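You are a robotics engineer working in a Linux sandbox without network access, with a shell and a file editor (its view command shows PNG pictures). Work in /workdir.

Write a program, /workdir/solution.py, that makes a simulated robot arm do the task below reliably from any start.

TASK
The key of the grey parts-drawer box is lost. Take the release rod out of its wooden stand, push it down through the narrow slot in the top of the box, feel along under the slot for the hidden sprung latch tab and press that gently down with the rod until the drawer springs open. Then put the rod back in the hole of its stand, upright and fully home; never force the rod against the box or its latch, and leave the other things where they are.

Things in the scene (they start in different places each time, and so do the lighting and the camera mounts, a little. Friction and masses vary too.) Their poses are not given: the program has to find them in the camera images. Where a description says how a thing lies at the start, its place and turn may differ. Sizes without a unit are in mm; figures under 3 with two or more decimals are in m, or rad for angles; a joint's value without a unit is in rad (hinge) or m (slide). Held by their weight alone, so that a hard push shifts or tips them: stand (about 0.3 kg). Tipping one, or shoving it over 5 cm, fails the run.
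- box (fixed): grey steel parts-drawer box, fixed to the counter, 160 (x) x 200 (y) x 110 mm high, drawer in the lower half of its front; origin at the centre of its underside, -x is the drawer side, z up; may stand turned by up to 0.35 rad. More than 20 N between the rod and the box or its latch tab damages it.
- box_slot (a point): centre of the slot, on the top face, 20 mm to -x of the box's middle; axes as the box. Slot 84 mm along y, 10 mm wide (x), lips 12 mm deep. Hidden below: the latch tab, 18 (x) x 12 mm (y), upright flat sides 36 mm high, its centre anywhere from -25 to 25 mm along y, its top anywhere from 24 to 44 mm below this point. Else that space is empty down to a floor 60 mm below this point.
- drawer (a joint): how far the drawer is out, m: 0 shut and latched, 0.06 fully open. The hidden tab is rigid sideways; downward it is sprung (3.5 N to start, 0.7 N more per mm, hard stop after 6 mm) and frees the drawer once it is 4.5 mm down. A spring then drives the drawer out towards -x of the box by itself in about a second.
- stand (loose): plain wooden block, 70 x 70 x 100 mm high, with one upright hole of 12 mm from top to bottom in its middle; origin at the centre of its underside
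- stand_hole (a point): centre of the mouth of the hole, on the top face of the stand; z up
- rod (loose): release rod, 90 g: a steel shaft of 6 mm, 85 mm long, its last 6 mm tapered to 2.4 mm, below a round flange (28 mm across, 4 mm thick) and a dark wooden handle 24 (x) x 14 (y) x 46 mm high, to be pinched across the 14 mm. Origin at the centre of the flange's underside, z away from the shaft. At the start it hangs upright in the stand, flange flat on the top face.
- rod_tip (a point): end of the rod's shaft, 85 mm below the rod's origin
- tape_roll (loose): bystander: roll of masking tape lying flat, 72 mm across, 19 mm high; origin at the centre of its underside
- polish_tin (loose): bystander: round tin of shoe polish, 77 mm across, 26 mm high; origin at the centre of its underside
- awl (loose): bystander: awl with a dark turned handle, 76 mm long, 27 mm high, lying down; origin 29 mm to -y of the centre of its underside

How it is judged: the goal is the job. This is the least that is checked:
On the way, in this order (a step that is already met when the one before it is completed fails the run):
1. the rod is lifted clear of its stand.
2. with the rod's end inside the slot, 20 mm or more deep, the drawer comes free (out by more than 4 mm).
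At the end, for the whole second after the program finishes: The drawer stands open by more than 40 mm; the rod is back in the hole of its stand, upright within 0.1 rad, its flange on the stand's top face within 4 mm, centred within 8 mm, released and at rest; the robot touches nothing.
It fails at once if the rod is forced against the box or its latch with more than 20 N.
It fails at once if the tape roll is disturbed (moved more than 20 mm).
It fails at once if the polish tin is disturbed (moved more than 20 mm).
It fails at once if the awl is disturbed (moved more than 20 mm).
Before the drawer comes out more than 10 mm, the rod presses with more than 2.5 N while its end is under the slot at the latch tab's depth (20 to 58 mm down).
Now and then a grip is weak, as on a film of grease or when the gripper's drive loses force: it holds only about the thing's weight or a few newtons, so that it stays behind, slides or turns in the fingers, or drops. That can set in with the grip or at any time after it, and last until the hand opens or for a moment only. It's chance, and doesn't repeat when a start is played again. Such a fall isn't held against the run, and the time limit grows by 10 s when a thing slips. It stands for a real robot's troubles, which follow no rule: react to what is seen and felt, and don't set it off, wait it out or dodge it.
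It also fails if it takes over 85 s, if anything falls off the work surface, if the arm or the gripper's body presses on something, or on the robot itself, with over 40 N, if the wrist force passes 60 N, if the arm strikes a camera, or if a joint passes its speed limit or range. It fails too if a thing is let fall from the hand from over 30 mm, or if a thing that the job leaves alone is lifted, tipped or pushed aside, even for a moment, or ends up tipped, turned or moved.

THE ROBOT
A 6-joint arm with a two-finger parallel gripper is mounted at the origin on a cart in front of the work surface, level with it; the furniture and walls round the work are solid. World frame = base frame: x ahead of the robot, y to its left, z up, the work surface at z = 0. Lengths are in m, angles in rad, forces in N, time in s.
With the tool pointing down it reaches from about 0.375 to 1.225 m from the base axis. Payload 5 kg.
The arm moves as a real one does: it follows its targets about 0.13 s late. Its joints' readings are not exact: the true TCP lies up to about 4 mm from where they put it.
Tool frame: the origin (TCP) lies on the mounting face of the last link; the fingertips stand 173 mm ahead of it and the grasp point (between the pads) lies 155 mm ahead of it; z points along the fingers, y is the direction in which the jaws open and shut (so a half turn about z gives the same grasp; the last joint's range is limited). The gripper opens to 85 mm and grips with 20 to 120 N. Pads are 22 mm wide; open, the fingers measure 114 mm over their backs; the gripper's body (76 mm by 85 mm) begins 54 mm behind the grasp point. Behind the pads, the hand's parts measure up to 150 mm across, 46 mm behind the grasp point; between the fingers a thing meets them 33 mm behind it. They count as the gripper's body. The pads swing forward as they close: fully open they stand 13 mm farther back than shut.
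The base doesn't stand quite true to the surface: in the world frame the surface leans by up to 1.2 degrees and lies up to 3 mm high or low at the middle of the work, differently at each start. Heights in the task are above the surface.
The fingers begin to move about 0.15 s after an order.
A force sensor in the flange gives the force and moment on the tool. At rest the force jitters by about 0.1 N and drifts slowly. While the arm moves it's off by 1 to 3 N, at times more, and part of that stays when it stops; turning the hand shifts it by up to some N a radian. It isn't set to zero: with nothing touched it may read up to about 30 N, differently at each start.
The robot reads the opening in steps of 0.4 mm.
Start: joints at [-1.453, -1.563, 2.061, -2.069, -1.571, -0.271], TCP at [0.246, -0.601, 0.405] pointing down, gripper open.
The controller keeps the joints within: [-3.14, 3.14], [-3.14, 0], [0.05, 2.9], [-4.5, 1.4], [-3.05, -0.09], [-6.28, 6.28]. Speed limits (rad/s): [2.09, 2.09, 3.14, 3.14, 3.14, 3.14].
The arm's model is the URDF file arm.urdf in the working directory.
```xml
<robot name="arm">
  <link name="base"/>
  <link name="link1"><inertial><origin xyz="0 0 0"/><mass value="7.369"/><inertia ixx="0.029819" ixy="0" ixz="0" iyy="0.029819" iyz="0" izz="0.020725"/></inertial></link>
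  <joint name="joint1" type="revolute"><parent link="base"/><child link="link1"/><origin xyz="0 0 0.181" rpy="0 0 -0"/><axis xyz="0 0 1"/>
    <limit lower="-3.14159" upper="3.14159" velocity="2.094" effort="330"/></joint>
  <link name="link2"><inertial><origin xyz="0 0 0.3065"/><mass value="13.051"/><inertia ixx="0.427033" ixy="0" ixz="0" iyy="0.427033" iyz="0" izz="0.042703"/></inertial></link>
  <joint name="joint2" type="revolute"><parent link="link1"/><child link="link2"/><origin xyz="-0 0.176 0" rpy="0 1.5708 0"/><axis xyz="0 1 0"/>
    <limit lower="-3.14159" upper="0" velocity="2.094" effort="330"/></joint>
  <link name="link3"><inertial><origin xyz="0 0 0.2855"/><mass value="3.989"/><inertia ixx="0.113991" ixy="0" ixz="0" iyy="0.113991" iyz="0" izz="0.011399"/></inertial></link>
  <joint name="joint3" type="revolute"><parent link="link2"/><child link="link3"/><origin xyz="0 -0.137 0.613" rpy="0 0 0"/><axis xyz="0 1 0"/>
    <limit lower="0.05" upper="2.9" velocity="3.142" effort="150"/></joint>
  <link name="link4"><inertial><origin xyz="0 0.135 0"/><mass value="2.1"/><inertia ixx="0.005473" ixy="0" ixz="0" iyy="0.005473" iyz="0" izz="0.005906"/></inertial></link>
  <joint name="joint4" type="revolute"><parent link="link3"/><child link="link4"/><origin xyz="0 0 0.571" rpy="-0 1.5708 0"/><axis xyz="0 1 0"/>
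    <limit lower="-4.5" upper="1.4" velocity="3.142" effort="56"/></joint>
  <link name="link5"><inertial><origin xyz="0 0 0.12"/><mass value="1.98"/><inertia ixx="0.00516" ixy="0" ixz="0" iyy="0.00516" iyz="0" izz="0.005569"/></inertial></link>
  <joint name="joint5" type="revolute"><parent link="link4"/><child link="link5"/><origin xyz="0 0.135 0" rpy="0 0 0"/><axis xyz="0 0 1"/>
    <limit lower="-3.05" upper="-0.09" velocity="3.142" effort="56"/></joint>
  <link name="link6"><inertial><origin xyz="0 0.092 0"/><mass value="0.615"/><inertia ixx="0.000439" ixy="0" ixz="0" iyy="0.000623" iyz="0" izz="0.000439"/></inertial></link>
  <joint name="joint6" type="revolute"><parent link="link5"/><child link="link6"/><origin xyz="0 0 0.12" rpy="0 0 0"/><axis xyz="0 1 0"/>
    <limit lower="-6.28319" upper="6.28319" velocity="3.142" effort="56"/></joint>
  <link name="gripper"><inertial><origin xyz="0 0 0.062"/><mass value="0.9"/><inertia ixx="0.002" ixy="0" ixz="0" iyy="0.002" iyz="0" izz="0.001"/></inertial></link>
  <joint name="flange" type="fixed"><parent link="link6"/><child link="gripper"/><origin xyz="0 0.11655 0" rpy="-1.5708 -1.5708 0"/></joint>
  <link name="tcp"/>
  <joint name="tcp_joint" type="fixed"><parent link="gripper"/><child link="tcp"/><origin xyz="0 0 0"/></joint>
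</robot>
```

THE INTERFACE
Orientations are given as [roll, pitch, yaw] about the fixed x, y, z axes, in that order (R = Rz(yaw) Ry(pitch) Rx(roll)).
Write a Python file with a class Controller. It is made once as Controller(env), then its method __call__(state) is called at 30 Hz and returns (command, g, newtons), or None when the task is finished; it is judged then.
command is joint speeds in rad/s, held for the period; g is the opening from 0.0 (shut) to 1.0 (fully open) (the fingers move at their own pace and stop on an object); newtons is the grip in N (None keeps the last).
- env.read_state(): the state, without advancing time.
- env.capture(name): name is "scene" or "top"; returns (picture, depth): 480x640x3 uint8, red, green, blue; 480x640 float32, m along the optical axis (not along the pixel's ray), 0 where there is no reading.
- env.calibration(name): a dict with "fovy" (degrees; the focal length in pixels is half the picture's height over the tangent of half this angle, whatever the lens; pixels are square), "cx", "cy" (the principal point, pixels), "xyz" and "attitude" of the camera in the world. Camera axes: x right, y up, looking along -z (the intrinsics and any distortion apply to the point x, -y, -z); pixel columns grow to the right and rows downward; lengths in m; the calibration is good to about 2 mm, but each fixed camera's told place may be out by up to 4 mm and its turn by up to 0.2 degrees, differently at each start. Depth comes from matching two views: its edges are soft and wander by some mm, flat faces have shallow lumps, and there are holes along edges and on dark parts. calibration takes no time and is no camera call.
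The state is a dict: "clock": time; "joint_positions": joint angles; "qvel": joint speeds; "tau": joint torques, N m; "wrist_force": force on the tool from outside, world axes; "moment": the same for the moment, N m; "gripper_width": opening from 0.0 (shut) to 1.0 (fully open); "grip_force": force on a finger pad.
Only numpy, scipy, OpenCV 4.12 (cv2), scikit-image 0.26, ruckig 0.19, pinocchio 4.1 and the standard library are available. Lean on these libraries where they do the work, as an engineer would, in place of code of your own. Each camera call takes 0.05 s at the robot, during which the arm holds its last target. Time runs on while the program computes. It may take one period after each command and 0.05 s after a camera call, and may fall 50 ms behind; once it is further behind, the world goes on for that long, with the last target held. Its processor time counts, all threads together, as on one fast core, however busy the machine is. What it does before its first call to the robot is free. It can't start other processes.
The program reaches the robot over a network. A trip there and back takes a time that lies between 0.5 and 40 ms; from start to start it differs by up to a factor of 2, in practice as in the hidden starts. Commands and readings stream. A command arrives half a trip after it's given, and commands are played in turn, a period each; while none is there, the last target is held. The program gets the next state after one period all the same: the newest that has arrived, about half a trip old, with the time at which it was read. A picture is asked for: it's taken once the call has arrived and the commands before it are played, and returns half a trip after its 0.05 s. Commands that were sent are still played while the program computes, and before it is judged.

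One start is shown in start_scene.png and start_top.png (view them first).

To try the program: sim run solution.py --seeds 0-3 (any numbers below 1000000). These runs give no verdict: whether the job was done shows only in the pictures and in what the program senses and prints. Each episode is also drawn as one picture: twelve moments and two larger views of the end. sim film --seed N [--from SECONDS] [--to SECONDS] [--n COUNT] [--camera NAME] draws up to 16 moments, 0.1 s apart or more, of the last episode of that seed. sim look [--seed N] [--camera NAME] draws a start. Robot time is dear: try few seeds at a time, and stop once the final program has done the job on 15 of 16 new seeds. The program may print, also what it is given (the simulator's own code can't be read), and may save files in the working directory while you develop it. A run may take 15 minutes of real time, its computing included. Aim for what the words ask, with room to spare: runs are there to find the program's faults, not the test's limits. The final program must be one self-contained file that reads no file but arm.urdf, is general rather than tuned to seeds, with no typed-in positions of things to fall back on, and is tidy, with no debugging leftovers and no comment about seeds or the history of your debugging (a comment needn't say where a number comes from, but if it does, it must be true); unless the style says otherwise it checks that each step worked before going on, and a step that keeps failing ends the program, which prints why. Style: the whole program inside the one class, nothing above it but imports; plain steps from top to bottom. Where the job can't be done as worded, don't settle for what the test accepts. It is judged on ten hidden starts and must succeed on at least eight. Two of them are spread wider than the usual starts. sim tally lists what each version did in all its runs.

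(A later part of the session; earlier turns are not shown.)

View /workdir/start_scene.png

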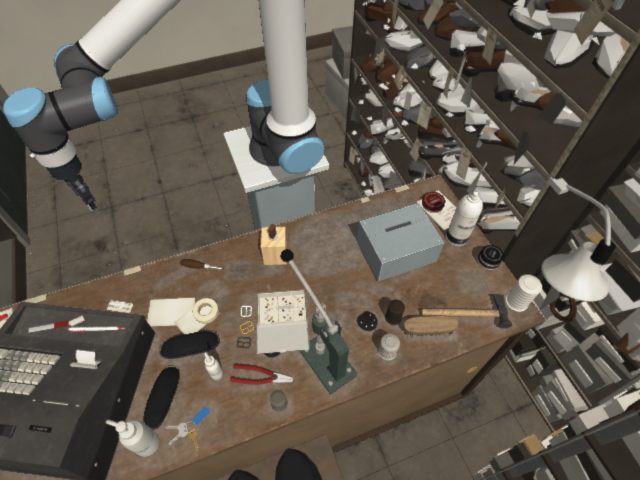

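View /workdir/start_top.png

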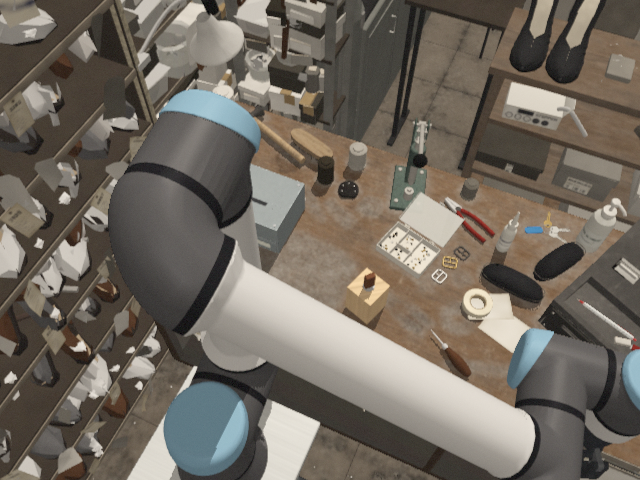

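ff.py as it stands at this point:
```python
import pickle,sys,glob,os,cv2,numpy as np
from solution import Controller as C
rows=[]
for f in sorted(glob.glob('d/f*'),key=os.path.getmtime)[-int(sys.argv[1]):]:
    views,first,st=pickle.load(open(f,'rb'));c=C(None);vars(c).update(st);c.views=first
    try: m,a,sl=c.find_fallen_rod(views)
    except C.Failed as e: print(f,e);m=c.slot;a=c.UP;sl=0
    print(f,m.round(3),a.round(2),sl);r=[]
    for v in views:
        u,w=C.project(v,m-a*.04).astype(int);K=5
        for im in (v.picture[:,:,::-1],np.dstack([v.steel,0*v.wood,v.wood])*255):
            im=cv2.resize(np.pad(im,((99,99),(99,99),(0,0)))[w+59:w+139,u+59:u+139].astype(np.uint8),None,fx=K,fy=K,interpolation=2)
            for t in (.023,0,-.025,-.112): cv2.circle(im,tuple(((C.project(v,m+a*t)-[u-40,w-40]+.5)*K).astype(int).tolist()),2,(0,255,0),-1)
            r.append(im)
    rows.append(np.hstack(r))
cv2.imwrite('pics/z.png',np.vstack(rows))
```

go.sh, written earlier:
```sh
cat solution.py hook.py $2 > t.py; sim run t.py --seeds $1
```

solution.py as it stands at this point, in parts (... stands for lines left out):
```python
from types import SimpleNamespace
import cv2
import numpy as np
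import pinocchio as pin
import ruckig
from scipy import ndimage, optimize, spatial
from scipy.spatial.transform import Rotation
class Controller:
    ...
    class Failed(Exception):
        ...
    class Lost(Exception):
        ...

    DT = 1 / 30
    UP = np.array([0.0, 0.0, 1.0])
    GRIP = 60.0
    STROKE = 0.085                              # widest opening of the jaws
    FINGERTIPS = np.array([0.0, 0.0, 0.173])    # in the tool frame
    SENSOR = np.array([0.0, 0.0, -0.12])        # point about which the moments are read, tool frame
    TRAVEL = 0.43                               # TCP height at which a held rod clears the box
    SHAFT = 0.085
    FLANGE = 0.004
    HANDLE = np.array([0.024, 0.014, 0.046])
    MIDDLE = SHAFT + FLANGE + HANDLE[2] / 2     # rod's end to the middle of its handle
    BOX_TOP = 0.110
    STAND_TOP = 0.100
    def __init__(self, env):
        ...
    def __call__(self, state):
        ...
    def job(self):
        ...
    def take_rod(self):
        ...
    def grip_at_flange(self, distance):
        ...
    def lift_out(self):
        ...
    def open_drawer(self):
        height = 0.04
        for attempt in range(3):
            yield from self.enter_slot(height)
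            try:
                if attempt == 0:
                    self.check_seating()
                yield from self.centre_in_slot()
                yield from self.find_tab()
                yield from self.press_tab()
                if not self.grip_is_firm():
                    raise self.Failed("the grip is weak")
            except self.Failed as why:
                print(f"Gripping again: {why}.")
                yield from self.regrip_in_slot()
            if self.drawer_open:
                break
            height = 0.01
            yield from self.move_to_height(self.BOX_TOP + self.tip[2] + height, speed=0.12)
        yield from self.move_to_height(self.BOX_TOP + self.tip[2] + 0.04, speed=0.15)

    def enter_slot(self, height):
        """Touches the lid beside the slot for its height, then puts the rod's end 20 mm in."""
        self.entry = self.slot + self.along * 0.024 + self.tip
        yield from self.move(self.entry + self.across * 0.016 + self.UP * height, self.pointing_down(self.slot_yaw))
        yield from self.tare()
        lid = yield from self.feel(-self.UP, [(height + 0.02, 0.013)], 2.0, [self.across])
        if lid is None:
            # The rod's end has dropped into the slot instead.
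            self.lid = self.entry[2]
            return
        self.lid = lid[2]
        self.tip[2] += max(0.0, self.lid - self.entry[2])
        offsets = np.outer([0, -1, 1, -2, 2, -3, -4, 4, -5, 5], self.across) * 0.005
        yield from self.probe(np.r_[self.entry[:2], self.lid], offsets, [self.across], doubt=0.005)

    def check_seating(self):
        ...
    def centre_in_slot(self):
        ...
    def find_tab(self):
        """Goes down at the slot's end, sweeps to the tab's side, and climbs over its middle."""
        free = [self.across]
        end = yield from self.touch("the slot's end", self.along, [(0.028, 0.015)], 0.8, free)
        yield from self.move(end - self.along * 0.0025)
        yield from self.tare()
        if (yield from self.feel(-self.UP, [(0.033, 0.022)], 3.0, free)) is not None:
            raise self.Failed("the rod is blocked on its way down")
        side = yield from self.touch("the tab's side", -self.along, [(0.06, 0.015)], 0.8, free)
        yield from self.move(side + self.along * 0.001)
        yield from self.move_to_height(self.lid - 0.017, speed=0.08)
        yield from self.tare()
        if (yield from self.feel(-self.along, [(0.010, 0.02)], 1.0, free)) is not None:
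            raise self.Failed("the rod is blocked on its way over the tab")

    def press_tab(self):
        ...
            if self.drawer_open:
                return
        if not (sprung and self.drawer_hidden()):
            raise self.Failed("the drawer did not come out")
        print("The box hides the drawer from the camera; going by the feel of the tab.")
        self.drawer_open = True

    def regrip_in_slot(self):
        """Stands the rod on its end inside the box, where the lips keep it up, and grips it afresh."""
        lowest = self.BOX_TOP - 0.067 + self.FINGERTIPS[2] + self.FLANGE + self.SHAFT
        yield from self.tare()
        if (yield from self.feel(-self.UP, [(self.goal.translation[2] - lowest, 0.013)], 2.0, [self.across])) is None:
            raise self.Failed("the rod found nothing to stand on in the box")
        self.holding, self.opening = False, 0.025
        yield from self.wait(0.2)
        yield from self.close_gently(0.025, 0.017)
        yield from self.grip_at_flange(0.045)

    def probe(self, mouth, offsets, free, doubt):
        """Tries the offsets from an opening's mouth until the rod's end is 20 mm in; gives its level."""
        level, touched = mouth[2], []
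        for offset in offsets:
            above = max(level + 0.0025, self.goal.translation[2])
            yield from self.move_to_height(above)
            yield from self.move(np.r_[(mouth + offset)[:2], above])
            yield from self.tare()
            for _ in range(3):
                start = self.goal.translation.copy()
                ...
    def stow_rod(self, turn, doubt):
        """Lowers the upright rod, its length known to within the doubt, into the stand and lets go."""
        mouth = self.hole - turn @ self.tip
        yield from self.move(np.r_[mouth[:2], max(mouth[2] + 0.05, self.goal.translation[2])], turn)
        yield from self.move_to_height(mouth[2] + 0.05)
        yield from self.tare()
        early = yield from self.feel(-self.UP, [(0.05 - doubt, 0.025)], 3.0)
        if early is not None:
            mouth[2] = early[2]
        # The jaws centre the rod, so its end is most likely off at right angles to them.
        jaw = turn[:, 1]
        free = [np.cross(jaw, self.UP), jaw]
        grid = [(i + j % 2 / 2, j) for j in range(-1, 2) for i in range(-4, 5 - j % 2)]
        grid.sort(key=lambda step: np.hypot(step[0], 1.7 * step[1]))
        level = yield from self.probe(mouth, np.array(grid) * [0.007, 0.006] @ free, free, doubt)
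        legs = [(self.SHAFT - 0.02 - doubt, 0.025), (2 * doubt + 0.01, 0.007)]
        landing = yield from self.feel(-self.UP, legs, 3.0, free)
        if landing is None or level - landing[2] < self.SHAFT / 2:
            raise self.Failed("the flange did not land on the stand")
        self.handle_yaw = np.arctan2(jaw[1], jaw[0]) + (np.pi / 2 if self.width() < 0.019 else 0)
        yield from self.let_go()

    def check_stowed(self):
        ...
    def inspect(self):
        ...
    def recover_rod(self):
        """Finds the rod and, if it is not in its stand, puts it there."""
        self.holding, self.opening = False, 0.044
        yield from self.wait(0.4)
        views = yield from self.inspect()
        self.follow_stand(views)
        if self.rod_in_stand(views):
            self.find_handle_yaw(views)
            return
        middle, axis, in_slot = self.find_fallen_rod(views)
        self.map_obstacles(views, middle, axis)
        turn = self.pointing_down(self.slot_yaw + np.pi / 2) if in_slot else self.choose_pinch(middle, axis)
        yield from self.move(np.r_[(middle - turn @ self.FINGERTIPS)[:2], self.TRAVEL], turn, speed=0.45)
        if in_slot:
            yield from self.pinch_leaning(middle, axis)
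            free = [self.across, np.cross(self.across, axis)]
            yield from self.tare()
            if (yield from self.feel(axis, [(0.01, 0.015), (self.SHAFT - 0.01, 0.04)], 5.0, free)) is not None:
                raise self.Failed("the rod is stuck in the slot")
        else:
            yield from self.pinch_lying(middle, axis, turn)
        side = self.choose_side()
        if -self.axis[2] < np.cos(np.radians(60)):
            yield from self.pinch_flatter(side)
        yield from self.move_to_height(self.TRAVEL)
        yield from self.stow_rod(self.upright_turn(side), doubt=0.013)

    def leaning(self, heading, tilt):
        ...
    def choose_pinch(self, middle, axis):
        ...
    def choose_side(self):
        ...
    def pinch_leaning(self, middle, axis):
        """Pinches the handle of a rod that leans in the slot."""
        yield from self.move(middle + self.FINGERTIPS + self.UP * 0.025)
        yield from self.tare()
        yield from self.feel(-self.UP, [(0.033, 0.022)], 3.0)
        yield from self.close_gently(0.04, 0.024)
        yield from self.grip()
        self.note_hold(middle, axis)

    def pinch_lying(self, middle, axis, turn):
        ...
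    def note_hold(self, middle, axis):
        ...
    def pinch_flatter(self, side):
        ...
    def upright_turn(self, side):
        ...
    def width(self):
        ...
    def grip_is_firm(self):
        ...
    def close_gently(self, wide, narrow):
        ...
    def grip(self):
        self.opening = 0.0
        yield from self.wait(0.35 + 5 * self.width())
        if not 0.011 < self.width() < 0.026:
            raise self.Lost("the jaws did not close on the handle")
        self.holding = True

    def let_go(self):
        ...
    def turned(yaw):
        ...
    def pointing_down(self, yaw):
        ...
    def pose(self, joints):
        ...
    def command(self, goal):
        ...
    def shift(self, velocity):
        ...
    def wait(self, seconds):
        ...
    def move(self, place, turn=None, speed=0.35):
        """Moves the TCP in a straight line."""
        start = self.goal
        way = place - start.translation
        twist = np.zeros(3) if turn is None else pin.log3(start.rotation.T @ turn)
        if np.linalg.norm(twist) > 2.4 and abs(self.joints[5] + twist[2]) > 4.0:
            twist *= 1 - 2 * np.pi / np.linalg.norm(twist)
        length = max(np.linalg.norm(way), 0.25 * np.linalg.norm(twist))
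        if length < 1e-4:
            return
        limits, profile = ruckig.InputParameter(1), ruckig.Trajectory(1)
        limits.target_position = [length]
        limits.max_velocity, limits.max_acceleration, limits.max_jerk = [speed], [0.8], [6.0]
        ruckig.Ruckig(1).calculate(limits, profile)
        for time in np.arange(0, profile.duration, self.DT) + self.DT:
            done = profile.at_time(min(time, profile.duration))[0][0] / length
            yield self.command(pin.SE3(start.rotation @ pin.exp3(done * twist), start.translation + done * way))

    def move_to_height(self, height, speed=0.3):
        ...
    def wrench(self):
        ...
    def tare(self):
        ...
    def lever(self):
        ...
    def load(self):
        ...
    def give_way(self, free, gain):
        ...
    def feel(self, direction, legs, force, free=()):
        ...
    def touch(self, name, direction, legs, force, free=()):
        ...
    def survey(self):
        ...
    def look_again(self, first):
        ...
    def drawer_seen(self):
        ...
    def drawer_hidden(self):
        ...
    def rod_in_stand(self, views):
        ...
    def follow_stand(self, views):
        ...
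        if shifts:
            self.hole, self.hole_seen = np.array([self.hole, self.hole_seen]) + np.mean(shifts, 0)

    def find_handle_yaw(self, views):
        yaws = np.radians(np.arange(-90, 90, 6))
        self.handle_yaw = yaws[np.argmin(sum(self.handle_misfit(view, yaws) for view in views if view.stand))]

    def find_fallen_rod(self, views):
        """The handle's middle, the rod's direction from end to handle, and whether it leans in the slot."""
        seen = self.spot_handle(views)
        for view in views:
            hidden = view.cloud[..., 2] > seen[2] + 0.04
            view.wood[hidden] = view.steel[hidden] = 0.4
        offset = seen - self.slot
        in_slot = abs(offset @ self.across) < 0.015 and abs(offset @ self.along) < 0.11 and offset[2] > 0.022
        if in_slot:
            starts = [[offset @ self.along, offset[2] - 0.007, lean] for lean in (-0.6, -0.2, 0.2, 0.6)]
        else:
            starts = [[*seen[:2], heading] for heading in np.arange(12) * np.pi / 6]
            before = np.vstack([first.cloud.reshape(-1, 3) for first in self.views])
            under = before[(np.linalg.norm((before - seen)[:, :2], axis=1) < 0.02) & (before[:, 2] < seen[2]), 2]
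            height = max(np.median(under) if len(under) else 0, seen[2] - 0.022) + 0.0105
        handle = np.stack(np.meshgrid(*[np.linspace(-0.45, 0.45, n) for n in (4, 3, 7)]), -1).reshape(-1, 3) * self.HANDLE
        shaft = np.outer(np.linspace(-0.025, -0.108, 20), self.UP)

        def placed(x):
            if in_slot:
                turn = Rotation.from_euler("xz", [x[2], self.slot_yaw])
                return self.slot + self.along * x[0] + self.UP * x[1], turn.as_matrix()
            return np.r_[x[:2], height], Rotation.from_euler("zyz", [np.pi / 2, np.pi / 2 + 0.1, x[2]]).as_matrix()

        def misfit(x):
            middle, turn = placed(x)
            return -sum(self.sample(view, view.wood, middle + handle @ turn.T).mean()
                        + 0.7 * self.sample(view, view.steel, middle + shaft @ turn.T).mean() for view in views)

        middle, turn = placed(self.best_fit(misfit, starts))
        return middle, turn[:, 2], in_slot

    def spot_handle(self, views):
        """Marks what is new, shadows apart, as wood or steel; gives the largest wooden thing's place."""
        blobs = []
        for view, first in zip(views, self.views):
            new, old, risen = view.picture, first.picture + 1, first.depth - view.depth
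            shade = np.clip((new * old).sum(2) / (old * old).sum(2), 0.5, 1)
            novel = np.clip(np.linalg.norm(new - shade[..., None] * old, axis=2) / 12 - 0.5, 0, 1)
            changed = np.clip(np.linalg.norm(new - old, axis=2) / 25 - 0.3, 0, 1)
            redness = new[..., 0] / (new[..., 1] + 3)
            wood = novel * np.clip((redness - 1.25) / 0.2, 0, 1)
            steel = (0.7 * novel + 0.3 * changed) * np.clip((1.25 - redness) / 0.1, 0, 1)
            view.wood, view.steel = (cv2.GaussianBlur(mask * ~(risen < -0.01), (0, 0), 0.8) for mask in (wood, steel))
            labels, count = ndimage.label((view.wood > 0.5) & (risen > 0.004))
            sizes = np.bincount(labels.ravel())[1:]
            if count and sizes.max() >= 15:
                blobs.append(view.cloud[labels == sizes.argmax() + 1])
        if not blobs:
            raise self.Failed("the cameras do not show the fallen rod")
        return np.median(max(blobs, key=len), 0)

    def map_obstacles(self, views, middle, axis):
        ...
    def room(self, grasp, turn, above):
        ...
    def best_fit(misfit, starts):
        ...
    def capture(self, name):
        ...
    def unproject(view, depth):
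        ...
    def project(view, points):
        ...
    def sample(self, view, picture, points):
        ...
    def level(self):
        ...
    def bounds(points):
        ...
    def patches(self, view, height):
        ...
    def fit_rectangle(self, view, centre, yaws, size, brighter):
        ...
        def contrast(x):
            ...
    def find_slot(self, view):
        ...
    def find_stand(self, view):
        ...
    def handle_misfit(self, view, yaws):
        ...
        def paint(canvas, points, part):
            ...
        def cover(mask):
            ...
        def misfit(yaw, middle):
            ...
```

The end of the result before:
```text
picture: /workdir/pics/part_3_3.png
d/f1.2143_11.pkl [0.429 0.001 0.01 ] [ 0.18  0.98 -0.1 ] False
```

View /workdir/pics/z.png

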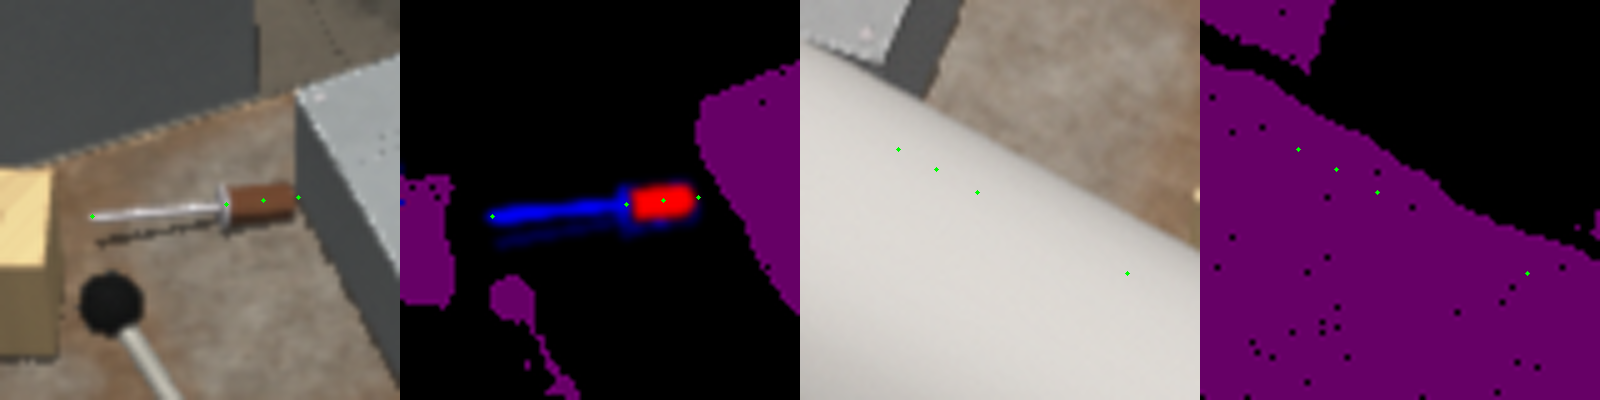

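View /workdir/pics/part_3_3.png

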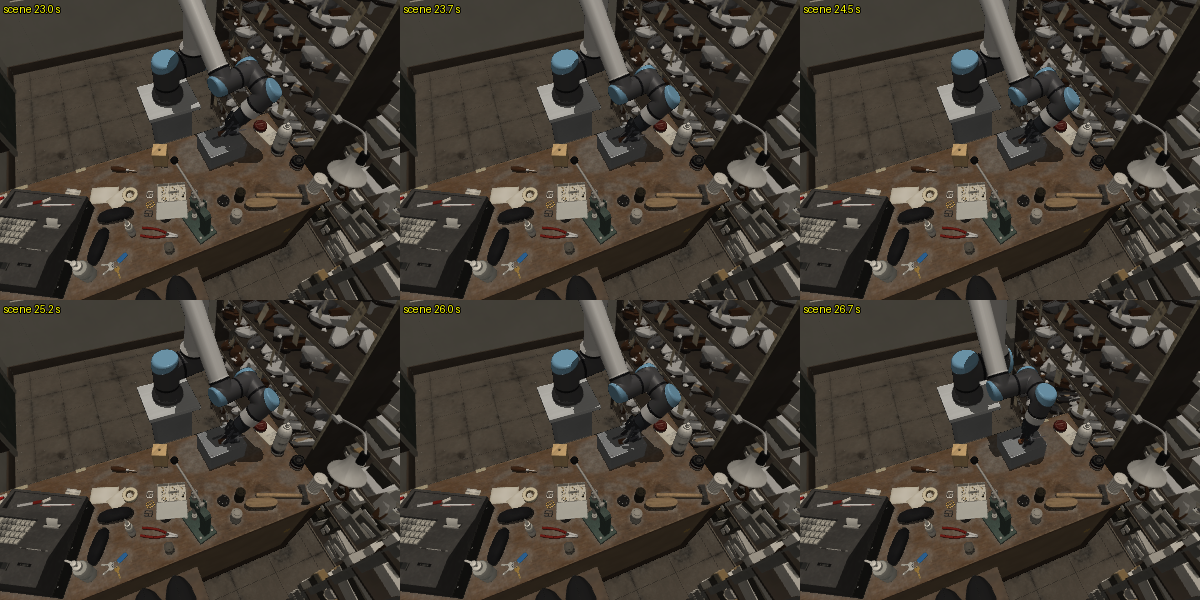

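```bash
cd /workdir; python - <<'E'
s=open('solution.py').read()
def rep(a,b,new):
    global s
    i=s.index(a);j=s.index(b,i);s=s[:i]+new+s[j:]
def sub(a,b):
    global s
    assert s.count(a)==1,(a,s.count(a));s=s.replace(a,b)
sub('''"""Moves the TCP in a straight line."""
        start = self.goal
        way = place - start.translation
        twist = np.zeros(3) if turn is None else pin.log3(start.rotation.T @ turn)
''','''"""Brings the TCP to a place and turn, the fingertips going in a straight line."""
        start = self.goal
        turn = start.rotation if turn is None else turn
        way = place + turn @ self.FINGERTIPS - start.act(self.FINGERTIPS)
        twist = pin.log3(start.rotation.T @ turn)
''')
sub("""            yield self.command(pin.SE3(start.rotation @ pin.exp3(done * twist), start.translation + done * way))""",
"""            now = start.rotation @ pin.exp3(done * twist)
            yield self.command(pin.SE3(now, start.act(self.FINGERTIPS) + done * way - now @ self.FINGERTIPS))""")
sub("    TRAVEL = 0.43                               # TCP height at which a held rod clears the box","    TRAVEL = 0.255                              # fingertip height at which a held rod clears the box")
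rep("        turn = self.pointing_down(self.slot_yaw + np.pi / 2) if","        if in_slot:",'''        turn = self.pointing_down(np.arctan2(axis[1], axis[0])) if in_slot else self.choose_pinch(middle, axis)
        yield from self.move(np.r_[middle[:2], self.TRAVEL] - turn @ self.FINGERTIPS, turn, speed=0.45)
''')
sub("""        yield from self.move_to_height(self.TRAVEL)
        yield from self.stow_rod""","""        yield from self.move_to_height(self.TRAVEL - self.goal.rotation[2] @ self.FINGERTIPS)
        yield from self.stow_rod""")
sub("""        yield from self.move(np.r_[mouth[:2], max(mouth[2] + 0.05, self.goal.translation[2])], turn)
""","""        height = (self.goal.act(self.FINGERTIPS) - turn @ self.FINGERTIPS)[2]
        yield from self.move(np.r_[mouth[:2], max(mouth[2] + 0.05, height)], turn)
""")
sub("""        yield from self.move(middle + self.FINGERTIPS + self.UP * 0.025)
        yield from self.tare()
        yield from self.feel(-self.UP, [(0.033, 0.022)], 3.0)
        yield from self.close_gently(0.04, 0.024)
""","""        self.opening = 0.06
        yield from self.move(middle + self.FINGERTIPS + self.UP * 0.035)
        yield from self.tare()
        yield from self.feel(-self.UP, [(0.043, 0.02)], 3.0)
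        yield from self.close_gently(0.044, 0.026)
""")
sub("free = [self.across, np.cross(self.across, axis)]","free = [turn[:, 1], np.cross(turn[:, 1], axis)]")
sub("0.011 < self.width() < 0.026","0.011 < self.width() < 0.029")
sub("abs(offset @ self.across) < 0.015 and abs(offset @ self.along) < 0.11 and offset[2] > 0.022","abs(offset @ self.across) < 0.03 and abs(offset @ self.along) < 0.11 and offset[2] > 0.028")
sub("starts = [[offset @ self.along, offset[2] - 0.007, lean] for lean in (-0.6, -0.2, 0.2, 0.6)]","starts = [[0.0, offset @ self.along, lean] for lean in (-0.6, -0.2, 0.2, 0.6)]\n            height = offset[2] - 0.007")
sub("""                turn = Rotation.from_euler("xz", [x[2], self.slot_yaw])
                return self.slot + self.along * x[0] + self.UP * x[1], turn.as_matrix()""","""                # The shaft passes between the lips, which ties the lean across the slot to the handle's place.
                turn = Rotation.from_euler("xyz", [x[2], np.arctan2(x[0], height + 0.006), self.slot_yaw])
                return self.slot + self.across * x[0] + self.along * x[1] + self.UP * height, turn.as_matrix()""")
sub("""            yield from self.tare()
            for _ in range(3):
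                start""","""            if not touched:
                yield from self.tare()
            for _ in range(3):
                start""")
open('solution.py','w').write(s)
E
touch d/f1.2253*; python ff.py 3
cat > f1.py <<'E'
Controller.FAULT={'1.2253':('find_tab',5.0,.6,.04),'1.2143':('enter_slot',0.3,.25,.022)}
_ft=Controller.find_tab
def find_tab(s):
    yield from _ft(s)
    if s.key=='1.2687' and not hasattr(s,'once'):
        s.once=1;raise s.Failed('TEST')
Controller.find_tab=find_tab
E
sh go.sh 1-3 f1.py
```

View /workdir/pics/z.png

```text
d/f1.2253_32.pkl [0.504 0.24  0.142] [ 0.44 -0.09  0.89] True
d/f1.2253_55.pkl [0.499 0.235 0.139] [ 0.39 -0.09  0.92] True
d/f1.2253_45.pkl [0.504 0.231 0.139] [ 0.48 -0.2   0.85] True
seed 1: stopped at 85.00 s: out of time (85.0 s, 0.63 s of it while the program computed)
  peaks (forces smoothed over 0.04 s; joint_speed as a share of its limit): {'wrist_N': 7.53, 'joint_speed': 0.65}
  printed:
    Gripping again: TEST.
    Recovering: the jaws did not close on the handle.
    1.2687 [0.0 take_rod] z6.5 [7.5 enter_sl] z38.4 z- [15.4 centre_i] x2.5 x4.0 [17.1 find_tab] y15.9 z- y38.4 y- [25.4 regrip_i] z18.6 z9.4 [31.4 x] [31.8 inspect] FOUND [469. 186. 170.] [0.39 0.13 0.91] True [35.2 x] [38.3 pinch_le] z- [43.4 x] z- [47.0 stow_rod] z- z- z64.6 [59.4 take_rod] z-0.3 [65.0 enter_sl] z35.8 z- [72.7 centre_i] x2.0 x4.4 [74.4 find_tab] y15.9 z- y37.9 y- [82.7 press_ta]
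seed 2: ran (66.11 s, 0.21 s of it while the program computed)
  peaks (forces smoothed over 0.04 s; joint_speed as a share of its limit): {'wrist_N': 10.69, 'joint_speed': 0.42}
  printed:
    Gripping again: the rod is blocked on its way over the tab.
    Done: the drawer is open and the rod is in its stand.
    1.2253 [0.0 take_rod] z7.8 [7.8 enter_sl] z39.6 z- [15.7 centre_i] x1.8 x4.0 [17.4 find_tab] y13.9 z- WEAK@22.6 y23.5 y2.7 [24.4 regrip_i] z19.9 z24.0 [33.3 open_dra] [34.1 enter_sl] z9.0 z- [38.5 centre_i] x2.0 x3.7 [40.2 find_tab] y13.4 z- y23.5 y- [47.4 press_ta] z12.5 z- seen=1 hid=0 [51.3 open_dra] [52.2 stow_rod] z- z- z65.2 [63.7 check_st] [64.5 x]
seed 3: ran (92.39 s, 0.91 s of it while the program computed)
  peaks (forces smoothed over 0.04 s; joint_speed as a share of its limit): {'wrist_N': 20.54, 'joint_speed': 0.53}
  printed:
    Recovering: the rod slipped out of the hand.
    1.2143 [0.0 take_rod] z6.1 [7.5 enter_sl] WEAK@8.1 [8.4 x] [8.8 inspect] FOUND [449.   0.   9.] [-0.02  0.99 -0.1 ] False tilt20 [11.4 x] [14.3 pinch_ly] z23.7 [19.0 pinch_fl] WEAK@19.1 z2.3 [25.4 pinch_ly] z29.4 [31.5 x] [32.5 stow_rod] WEAK@33.3 z- z15.6 z- z63.6 [47.2 take_rod] z3.0 [53.0 enter_sl] z35.7 z- [60.9 centre_i] x2.7 x3.9 [62.7 find_tab] y19.3 z- y48.3 y- [71.9 press_ta] z18.8 z- seen=1 hid=0 [76.5 open_dra] [77.4 stow_rod] z-
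    Done: the drawer is open and the rod is in its stand.
    1.2143 [0.0 take_rod] z6.1 [7.5 enter_sl] WEAK@8.1 [8.4 x] [8.8 inspect] FOUND [449.   0.   9.] [-0.02  0.99 -0.1 ] False tilt20 [11.4 x] [14.3 pinch_ly] z23.7 [19.0 pinch_fl] WEAK@19.1 z2.3 [25.4 pinch_ly] z29.4 [31.5 x] [32.5 stow_rod] WEAK@33.3 z- z15.6 z- z63.6 [47.2 take_rod] z3.0 [53.0 enter_sl] z35.7 z- [60.9 centre_i] x2.7 x3.9 [62.7 find_tab] y19.3 z- y48.3 y- [71.9 press_ta] z18.8 z- seen=1 hid=0 [76.5 open_dra] [77.4 stow_rod] z- z- z69.3 [90.0 check_st] [90.8 x]
seed 1 drawn, picture: /workdir/pics/film_26_1.png
seed 2 drawn, picture: /workdir/pics/film_26_2.png
seed 3 drawn, picture: /workdir/pics/film_26_3.png
3 run
```

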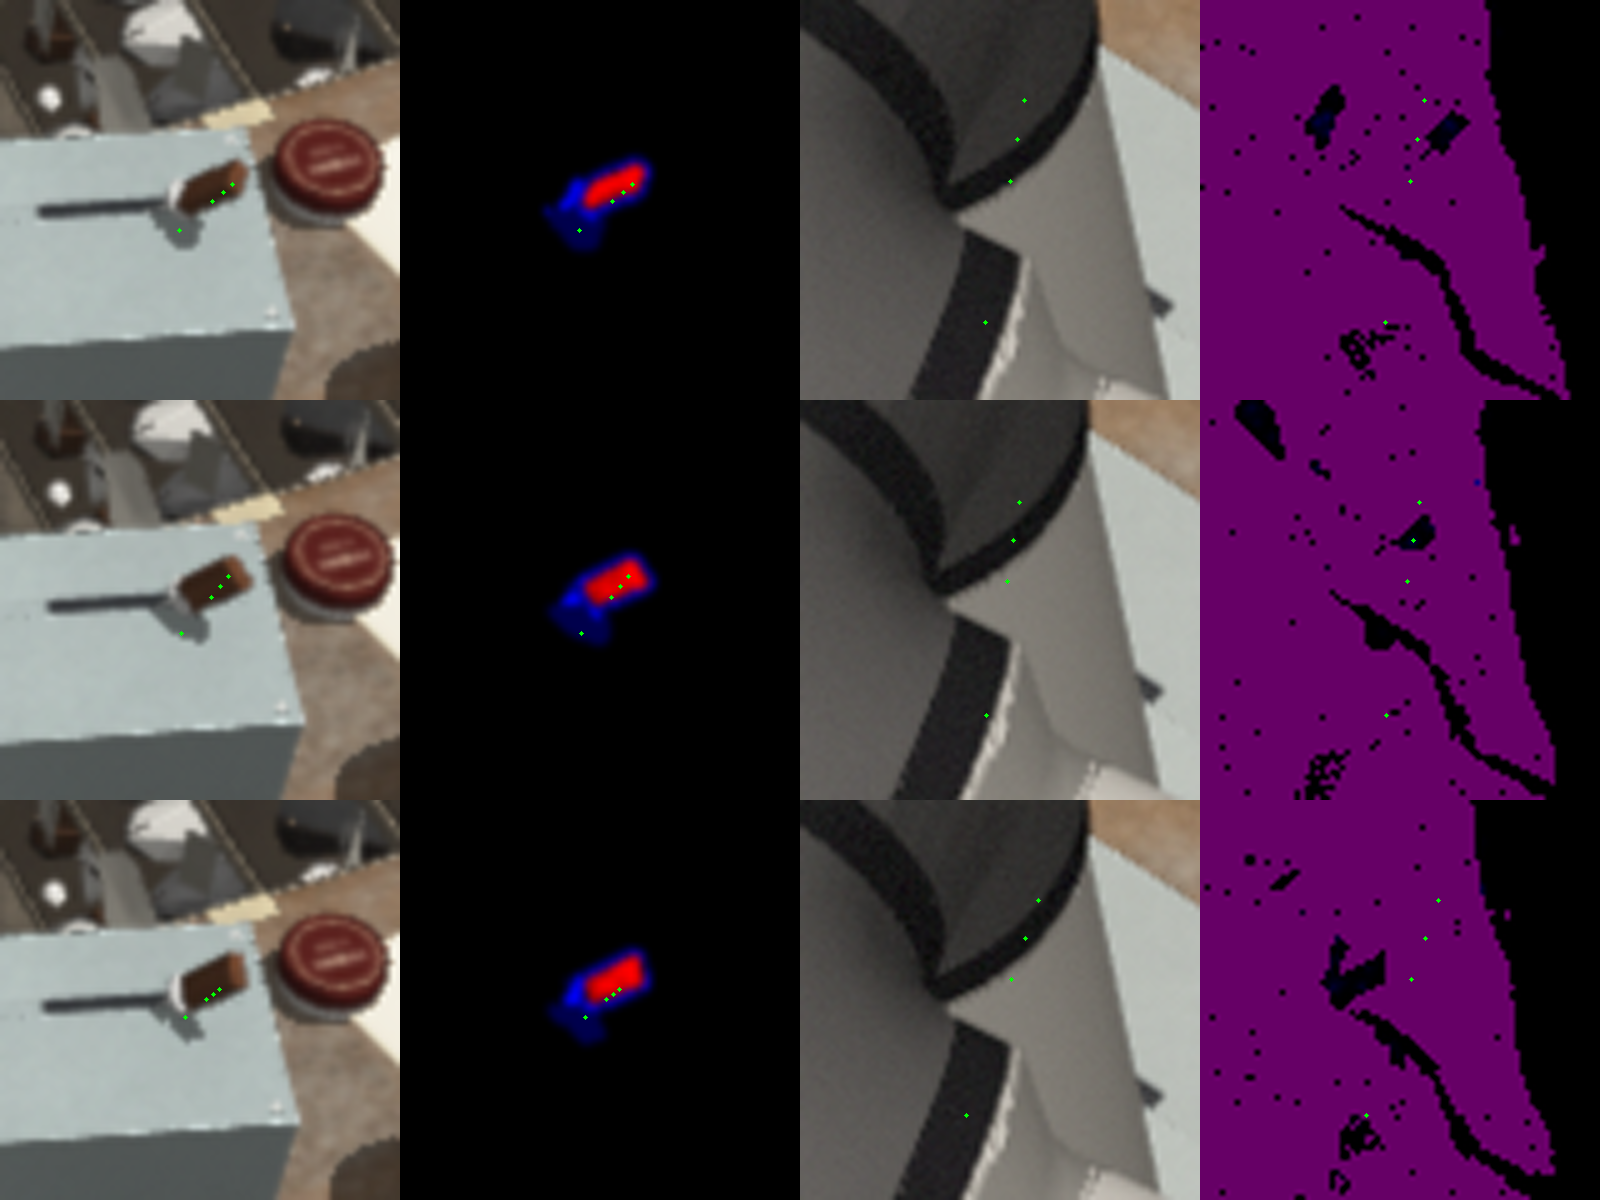

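```bash
cd /workdir; python - <<'E'
s=open('solution.py').read()
def rep(a,b,new):
    global s
    i=s.index(a);j=s.index(b,i);s=s[:i]+new+s[j:]
def sub(a,b):
    global s
    assert s.count(a)==1,(a,s.count(a));s=s.replace(a,b)
rep("    def regrip_in_slot","        self.holding, self.opening = False, 0.025",'''    def regrip_in_slot(self):
        """Stands the rod on the floor of the box, where the lips keep it up, and grips it afresh."""
        floor = self.BOX_TOP - 0.06 + self.FINGERTIPS[2] + self.FLANGE + self.SHAFT
        yield from self.tare()
        for last in (False, True):
            legs = [(self.goal.translation[2] - floor + 0.008, 0.013)]
            rest = yield from self.feel(-self.UP, legs, 2.0, [self.across])
            if rest is None:
                raise self.Failed("the rod found nothing to stand on in the box")
            if last or rest[2] < floor + 0.01:
                break
            # This may be the tab, on which a loose rod would skid, so step off it.
            inwards = self.along * np.sign((self.slot - rest) @ self.along)
            yield from self.move(rest + self.UP * 0.002)
            yield from self.feel(inwards, [(0.017, 0.018)], 1.0, [self.across])
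''')
sub("""            if not touched:
                yield from self.tare()
""","")
sub("view.wood[hidden] = view.steel[hidden] = 0.4","view.wood[hidden], view.steel[hidden] = 0.5, 0.4")
rep("""            return -sum(self.sample(view, view.wood""","        middle, turn = placed(self.best_fit",'''            wooden, steely = middle + handle @ turn.T, middle + shaft @ turn.T
            score = 0.0
            for view in views:
                pixels = cv2.contourArea(cv2.convexHull(self.project(view, wooden).astype(np.float32)))
                score += (self.sample(view, view.wood, wooden).mean() - 0.5) * pixels / 100
                if not in_slot:
                    score += 0.7 * self.sample(view, view.steel, steely).mean()
            return -score

''')
open('solution.py','w').write(s)
E
ls d/f*; python ff.py 9; python -c "
import cv2;i=cv2.imread('/workdir/pics/z.png');import numpy as np
n=i.shape[0]//400;r=[i[k*400:k*400+400,:400] for k in range(n)];r+=[r[0]*0]*(-n%4)
cv2.imwrite('/workdir/pics/z.png',np.vstack([np.hstack(r[k:k+4]) for k in range(0,len(r),4)]))"
```

View /workdir/pics/z.png

```text
d/f1.2143_11.pkl
d/f1.2253_32.pkl
d/f1.2253_45.pkl
d/f1.2253_55.pkl
d/f1.2340_13.pkl
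d/f1.2687_12.pkl
d/f1.2687_35.pkl
d/f1.2340_13.pkl [ 0.415 -0.055  0.009] [ 0.93  0.36 -0.1 ] False
d/f1.2687_12.pkl [0.658 0.297 0.01 ] [-0.78  0.61 -0.1 ] False
d/f1.2253_32.pkl [0.496 0.247 0.142] [ 0.15 -0.28  0.95] True
d/f1.2253_55.pkl [0.49  0.242 0.139] [ 0.1  -0.13  0.99] True
d/f1.2253_45.pkl [0.497 0.235 0.139] [0.39 0.06 0.92] True
d/f1.2143_11.pkl [0.445 0.003 0.009] [-0.06  0.99 -0.1 ] False
d/f1.2687_35.pkl [0.46  0.187 0.17 ] [ 0.36 -0.12  0.93] True
```

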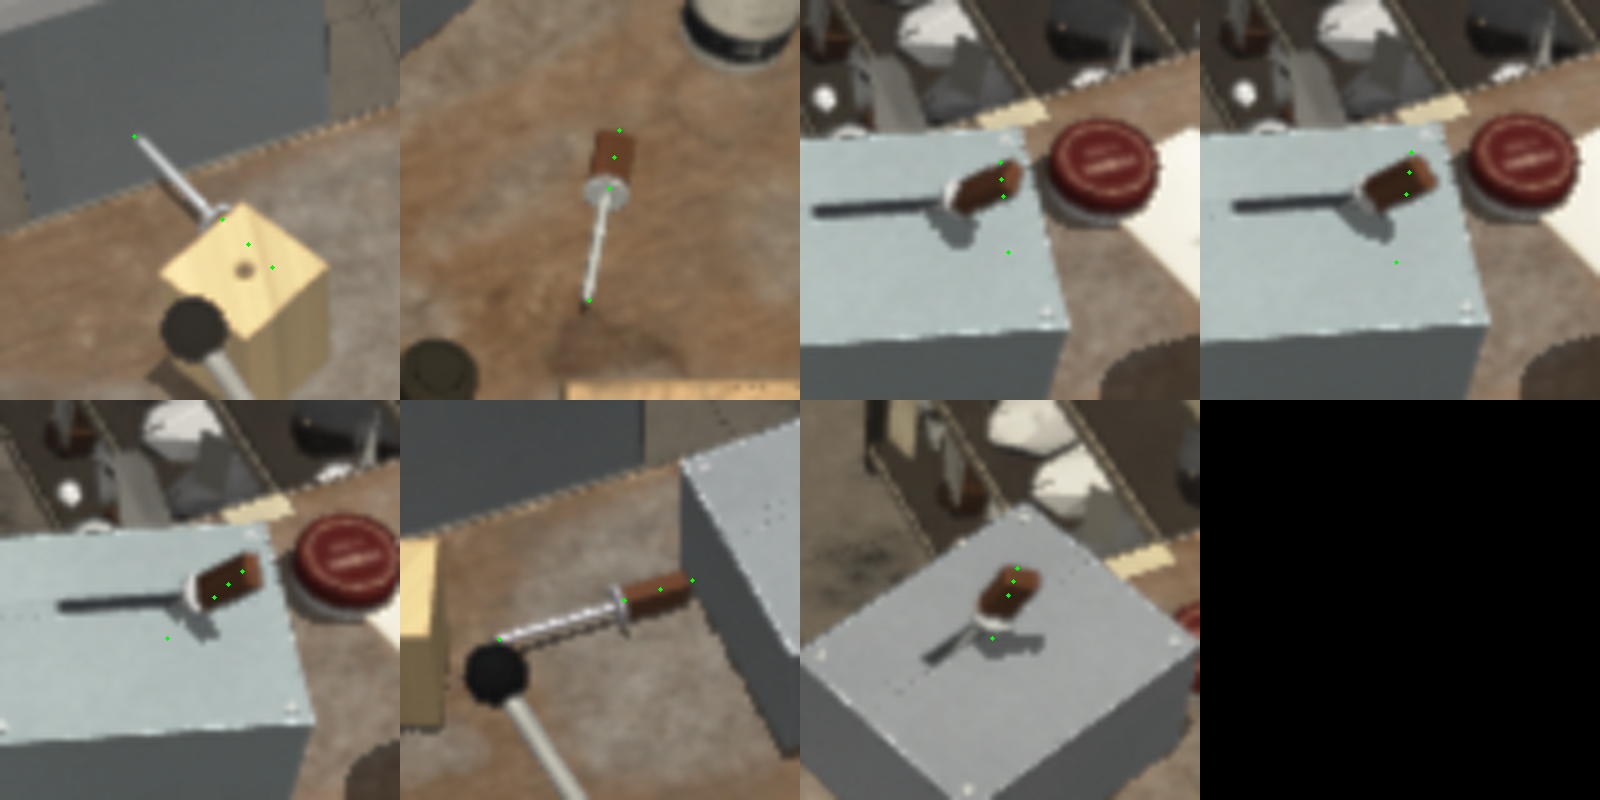

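```bash
cd /workdir; python - <<'E'
s=open('solution.py').read()
def rep(a,b,new):
    global s
    i=s.index(a);j=s.index(b,i);s=s[:i]+new+s[j:]
rep("    def find_fallen_rod","    def spot_handle",'''    def find_fallen_rod(self, views):
        """The handle's middle, the rod's direction from end to handle, and whether it leans in the slot."""
        seen = self.spot_handle(views)
        for view in views:
            hidden = ndimage.binary_closing(view.cloud[..., 2] > seen[2] + 0.04, iterations=6)
            view.wood[hidden] = view.steel[hidden] = 0.35
        x, y, z = (seen - self.slot) @ self.turned(self.slot_yaw)
        if abs(x) < 0.03 and abs(y) < 0.11 and z > 0.028:
            return *self.fit_leaning_rod(views, y, z - 0.007), True
        return *self.fit_lying_rod(views, seen), False

    def fit_lying_rod(self, views, seen):
        before = np.vstack([first.cloud.reshape(-1, 3) for first in self.views])
        under = before[(np.linalg.norm((before - seen)[:, :2], axis=1) < 0.02) & (before[:, 2] < seen[2]), 2]
        height = max(np.median(under) if len(under) else 0, seen[2] - 0.022) + 0.0105

        def placed(x):
            return np.r_[x[:2], height], self.turned(x[2]) @ [np.cos(0.1), 0, -np.sin(0.1)]

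        starts = [[*seen[:2], heading] for heading in np.arange(12) * np.pi / 6]
        return placed(self.best_fit(lambda x: -self.rod_match(views, *placed(x), self.SHAFT), starts))

    def fit_leaning_rod(self, views, along, height):
        def placed(x):
            middle = self.slot + self.across * x[0] + self.along * x[1] + self.UP * height
            between_lips = self.slot + self.along * 0.037 * np.tanh(x[2]) - self.UP * 0.004
            return middle, (middle - between_lips) / np.linalg.norm(middle - between_lips)

        starts = [[0.0, along, crossing] for crossing in (-1.5, -0.5, 0.5, 1.5)]
        return placed(self.best_fit(lambda x: -self.rod_match(views, *placed(x), 0.0), starts))

    def rod_match(self, views, middle, axis, shown):
        """How well a rod's handle, flange and the shown length of its shaft cover the marked pixels."""
        block = np.stack(np.meshgrid(*[np.linspace(-0.5, 0.5, n) for n in (4, 4, 8)]), -1).reshape(-1, 3)
        sideways = np.cross(axis, self.UP + 1e-6)
        sideways /= np.linalg.norm(sideways)
        handle = middle + block * [0.015, 0.015, 0.043] @ [sideways, np.cross(axis, sideways), axis]
        steel = middle - np.outer(np.linspace(0.026, 0.026 + shown, 20), axis)
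        score = 0.0
        for view in views:
            pixels = cv2.contourArea(cv2.convexHull(self.project(view, handle).astype(np.float32)))
            score += (self.sample(view, view.wood, handle).mean() - 0.35) * pixels / 80
            score += self.sample(view, view.steel, steel).mean() * (0.1 + 7 * shown)
        return score

''')
open('solution.py','w').write(s)
E
python ff.py 9; python -c "
import cv2;i=cv2.imread('/workdir/pics/z.png');import numpy as np
n=i.shape[0]//400;r=[i[k*400:k*400+400,:400] for k in range(n)];r+=[r[0]*0]*(-n%4)
cv2.imwrite('/workdir/pics/z.png',np.vstack([np.hstack(r[k:k+4]) for k in range(0,len(r),4)]))"
```

View /workdir/pics/z.png

```text
d/f1.2340_13.pkl [ 0.418 -0.058  0.009] [ 0.94  0.33 -0.1 ] False
d/f1.2687_12.pkl [0.658 0.295 0.01 ] [-0.79  0.6  -0.1 ] False
d/f1.2253_32.pkl [0.497 0.236 0.142] [0.44 0.55 0.71] True
d/f1.2253_55.pkl [0.495 0.233 0.139] [0.44 0.5  0.75] True
d/f1.2253_45.pkl [0.495 0.234 0.139] [0.42 0.55 0.72] True
d/f1.2143_11.pkl [0.447 0.001 0.009] [-0.03  0.99 -0.1 ] False
d/f1.2687_35.pkl [0.463 0.186 0.17 ] [0.33 0.1  0.94] True
```

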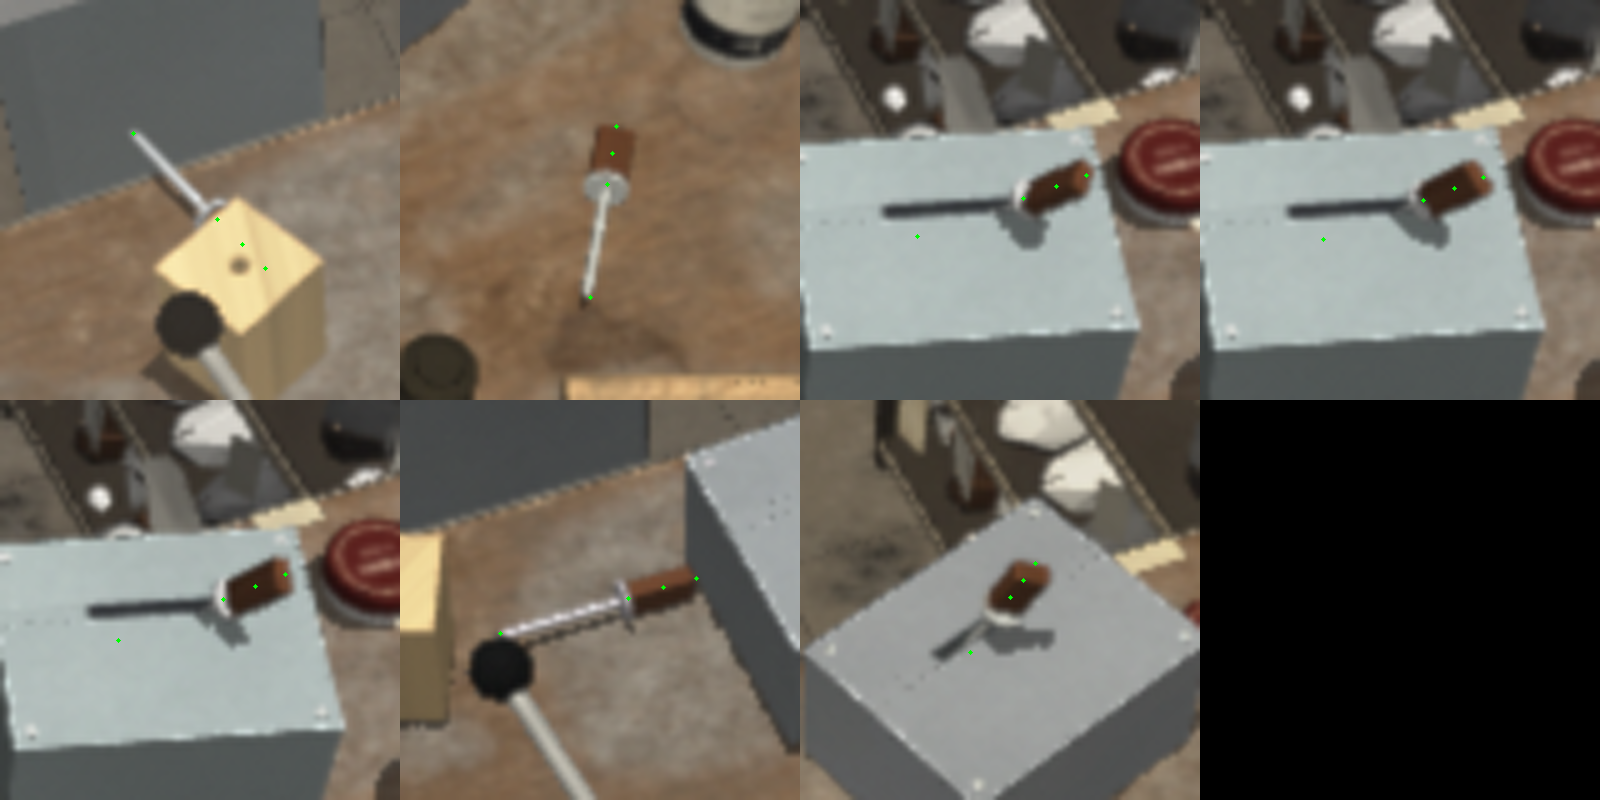

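```bash
cd /workdir; cat > f1.py <<'E'
Controller.FAULT={'1.2253':('press_tab',4.1,.9,.06),'1.2143':('stow_rod',0.1,.25,.022)}
_ft=Controller.find_tab
def find_tab(s):
    yield from _ft(s)
    if s.key=='1.2687' and not hasattr(s,'once'):
        s.once=1;raise s.Failed('TEST')
Controller.find_tab=find_tab
E
sh go.sh 1-3 f1.py
```

```text
seed 1: ran (72.16 s, 0.23 s of it while the program computed)
  peaks (forces smoothed over 0.04 s; joint_speed as a share of its limit): {'wrist_N': 10.1, 'joint_speed': 0.4}
  printed:
    Gripping again: the grip did not hold.
    Gripping again: TEST.
    Done: the drawer is open and the rod is in its stand.
    1.2687 [0.0 take_rod] z6.5 WEAK@6.3 z3.1 [12.5 enter_sl] z38.4 z- [20.0 centre_i] x2.3 x4.0 [21.8 find_tab] y15.9 z- y38.4 y- [30.1 regrip_i] z18.5 y- z26.4 z1.1 [38.0 open_dra] [38.9 enter_sl] z8.2 z- [42.9 centre_i] x2.7 x3.7 [44.6 find_tab] y15.5 z- y37.9 y- [52.9 press_ta] z18.5 z- seen=1 hid=0 [57.4 open_dra] [58.3 stow_rod] z- z- z66.4 [69.7 check_st] [70.6 x]
seed 2: ran (35.09 s, 0.82 s of it while the program computed)
  peaks (forces smoothed over 0.04 s; joint_speed as a share of its limit): {'wrist_N': 8.18, 'joint_speed': 0.54}
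  printed:
    Recovering: the rod slipped out of the hand.
    Stopped: there is no room for the hand at the fallen rod.
    1.2253 [0.0 take_rod] z7.8 [7.8 enter_sl] z39.6 z- [15.4 centre_i] x1.8 x4.0 [17.0 find_tab] y13.9 z- y23.5 y- [24.2 press_ta] z12.5 z- seen=1 hid=0 [28.1 open_dra] WEAK@28.5 [29.0 stow_rod] [29.7 x] [30.1 inspect] FOUND [485. 370.  10.] [-0.07  0.99 -0.1 ] False [32.7 x]
seed 3: ran (44.87 s, 0.53 s of it while the program computed)
  peaks (forces smoothed over 0.04 s; joint_speed as a share of its limit): {'wrist_N': 8.53, 'joint_speed': 0.52}
  printed:
    Recovering: the rod slipped out of the hand.
    Stopped: the rod is stuck in the slot.
    1.2143 [0.0 take_rod] z6.1 [7.6 enter_sl] z35.7 z- [14.7 centre_i] x2.0 x3.9 [16.4 find_tab] y19.3 z- y48.3 y- [25.6 press_ta] z18.4 z- seen=1 hid=0 [30.2 open_dra] [31.1 stow_rod] WEAK@31.4 [31.8 x] [32.1 inspect] FOUND [477.  79. 164.] [-0.02 -0.49  0.87] True [34.5 x] [37.3 pinch_le] z- [42.4 x] z4.8
seed 1 drawn, picture: /workdir/pics/film_29_1.png
seed 2 drawn, picture: /workdir/pics/film_29_2.png
seed 3 drawn, picture: /workdir/pics/film_29_3.png
3 run
```

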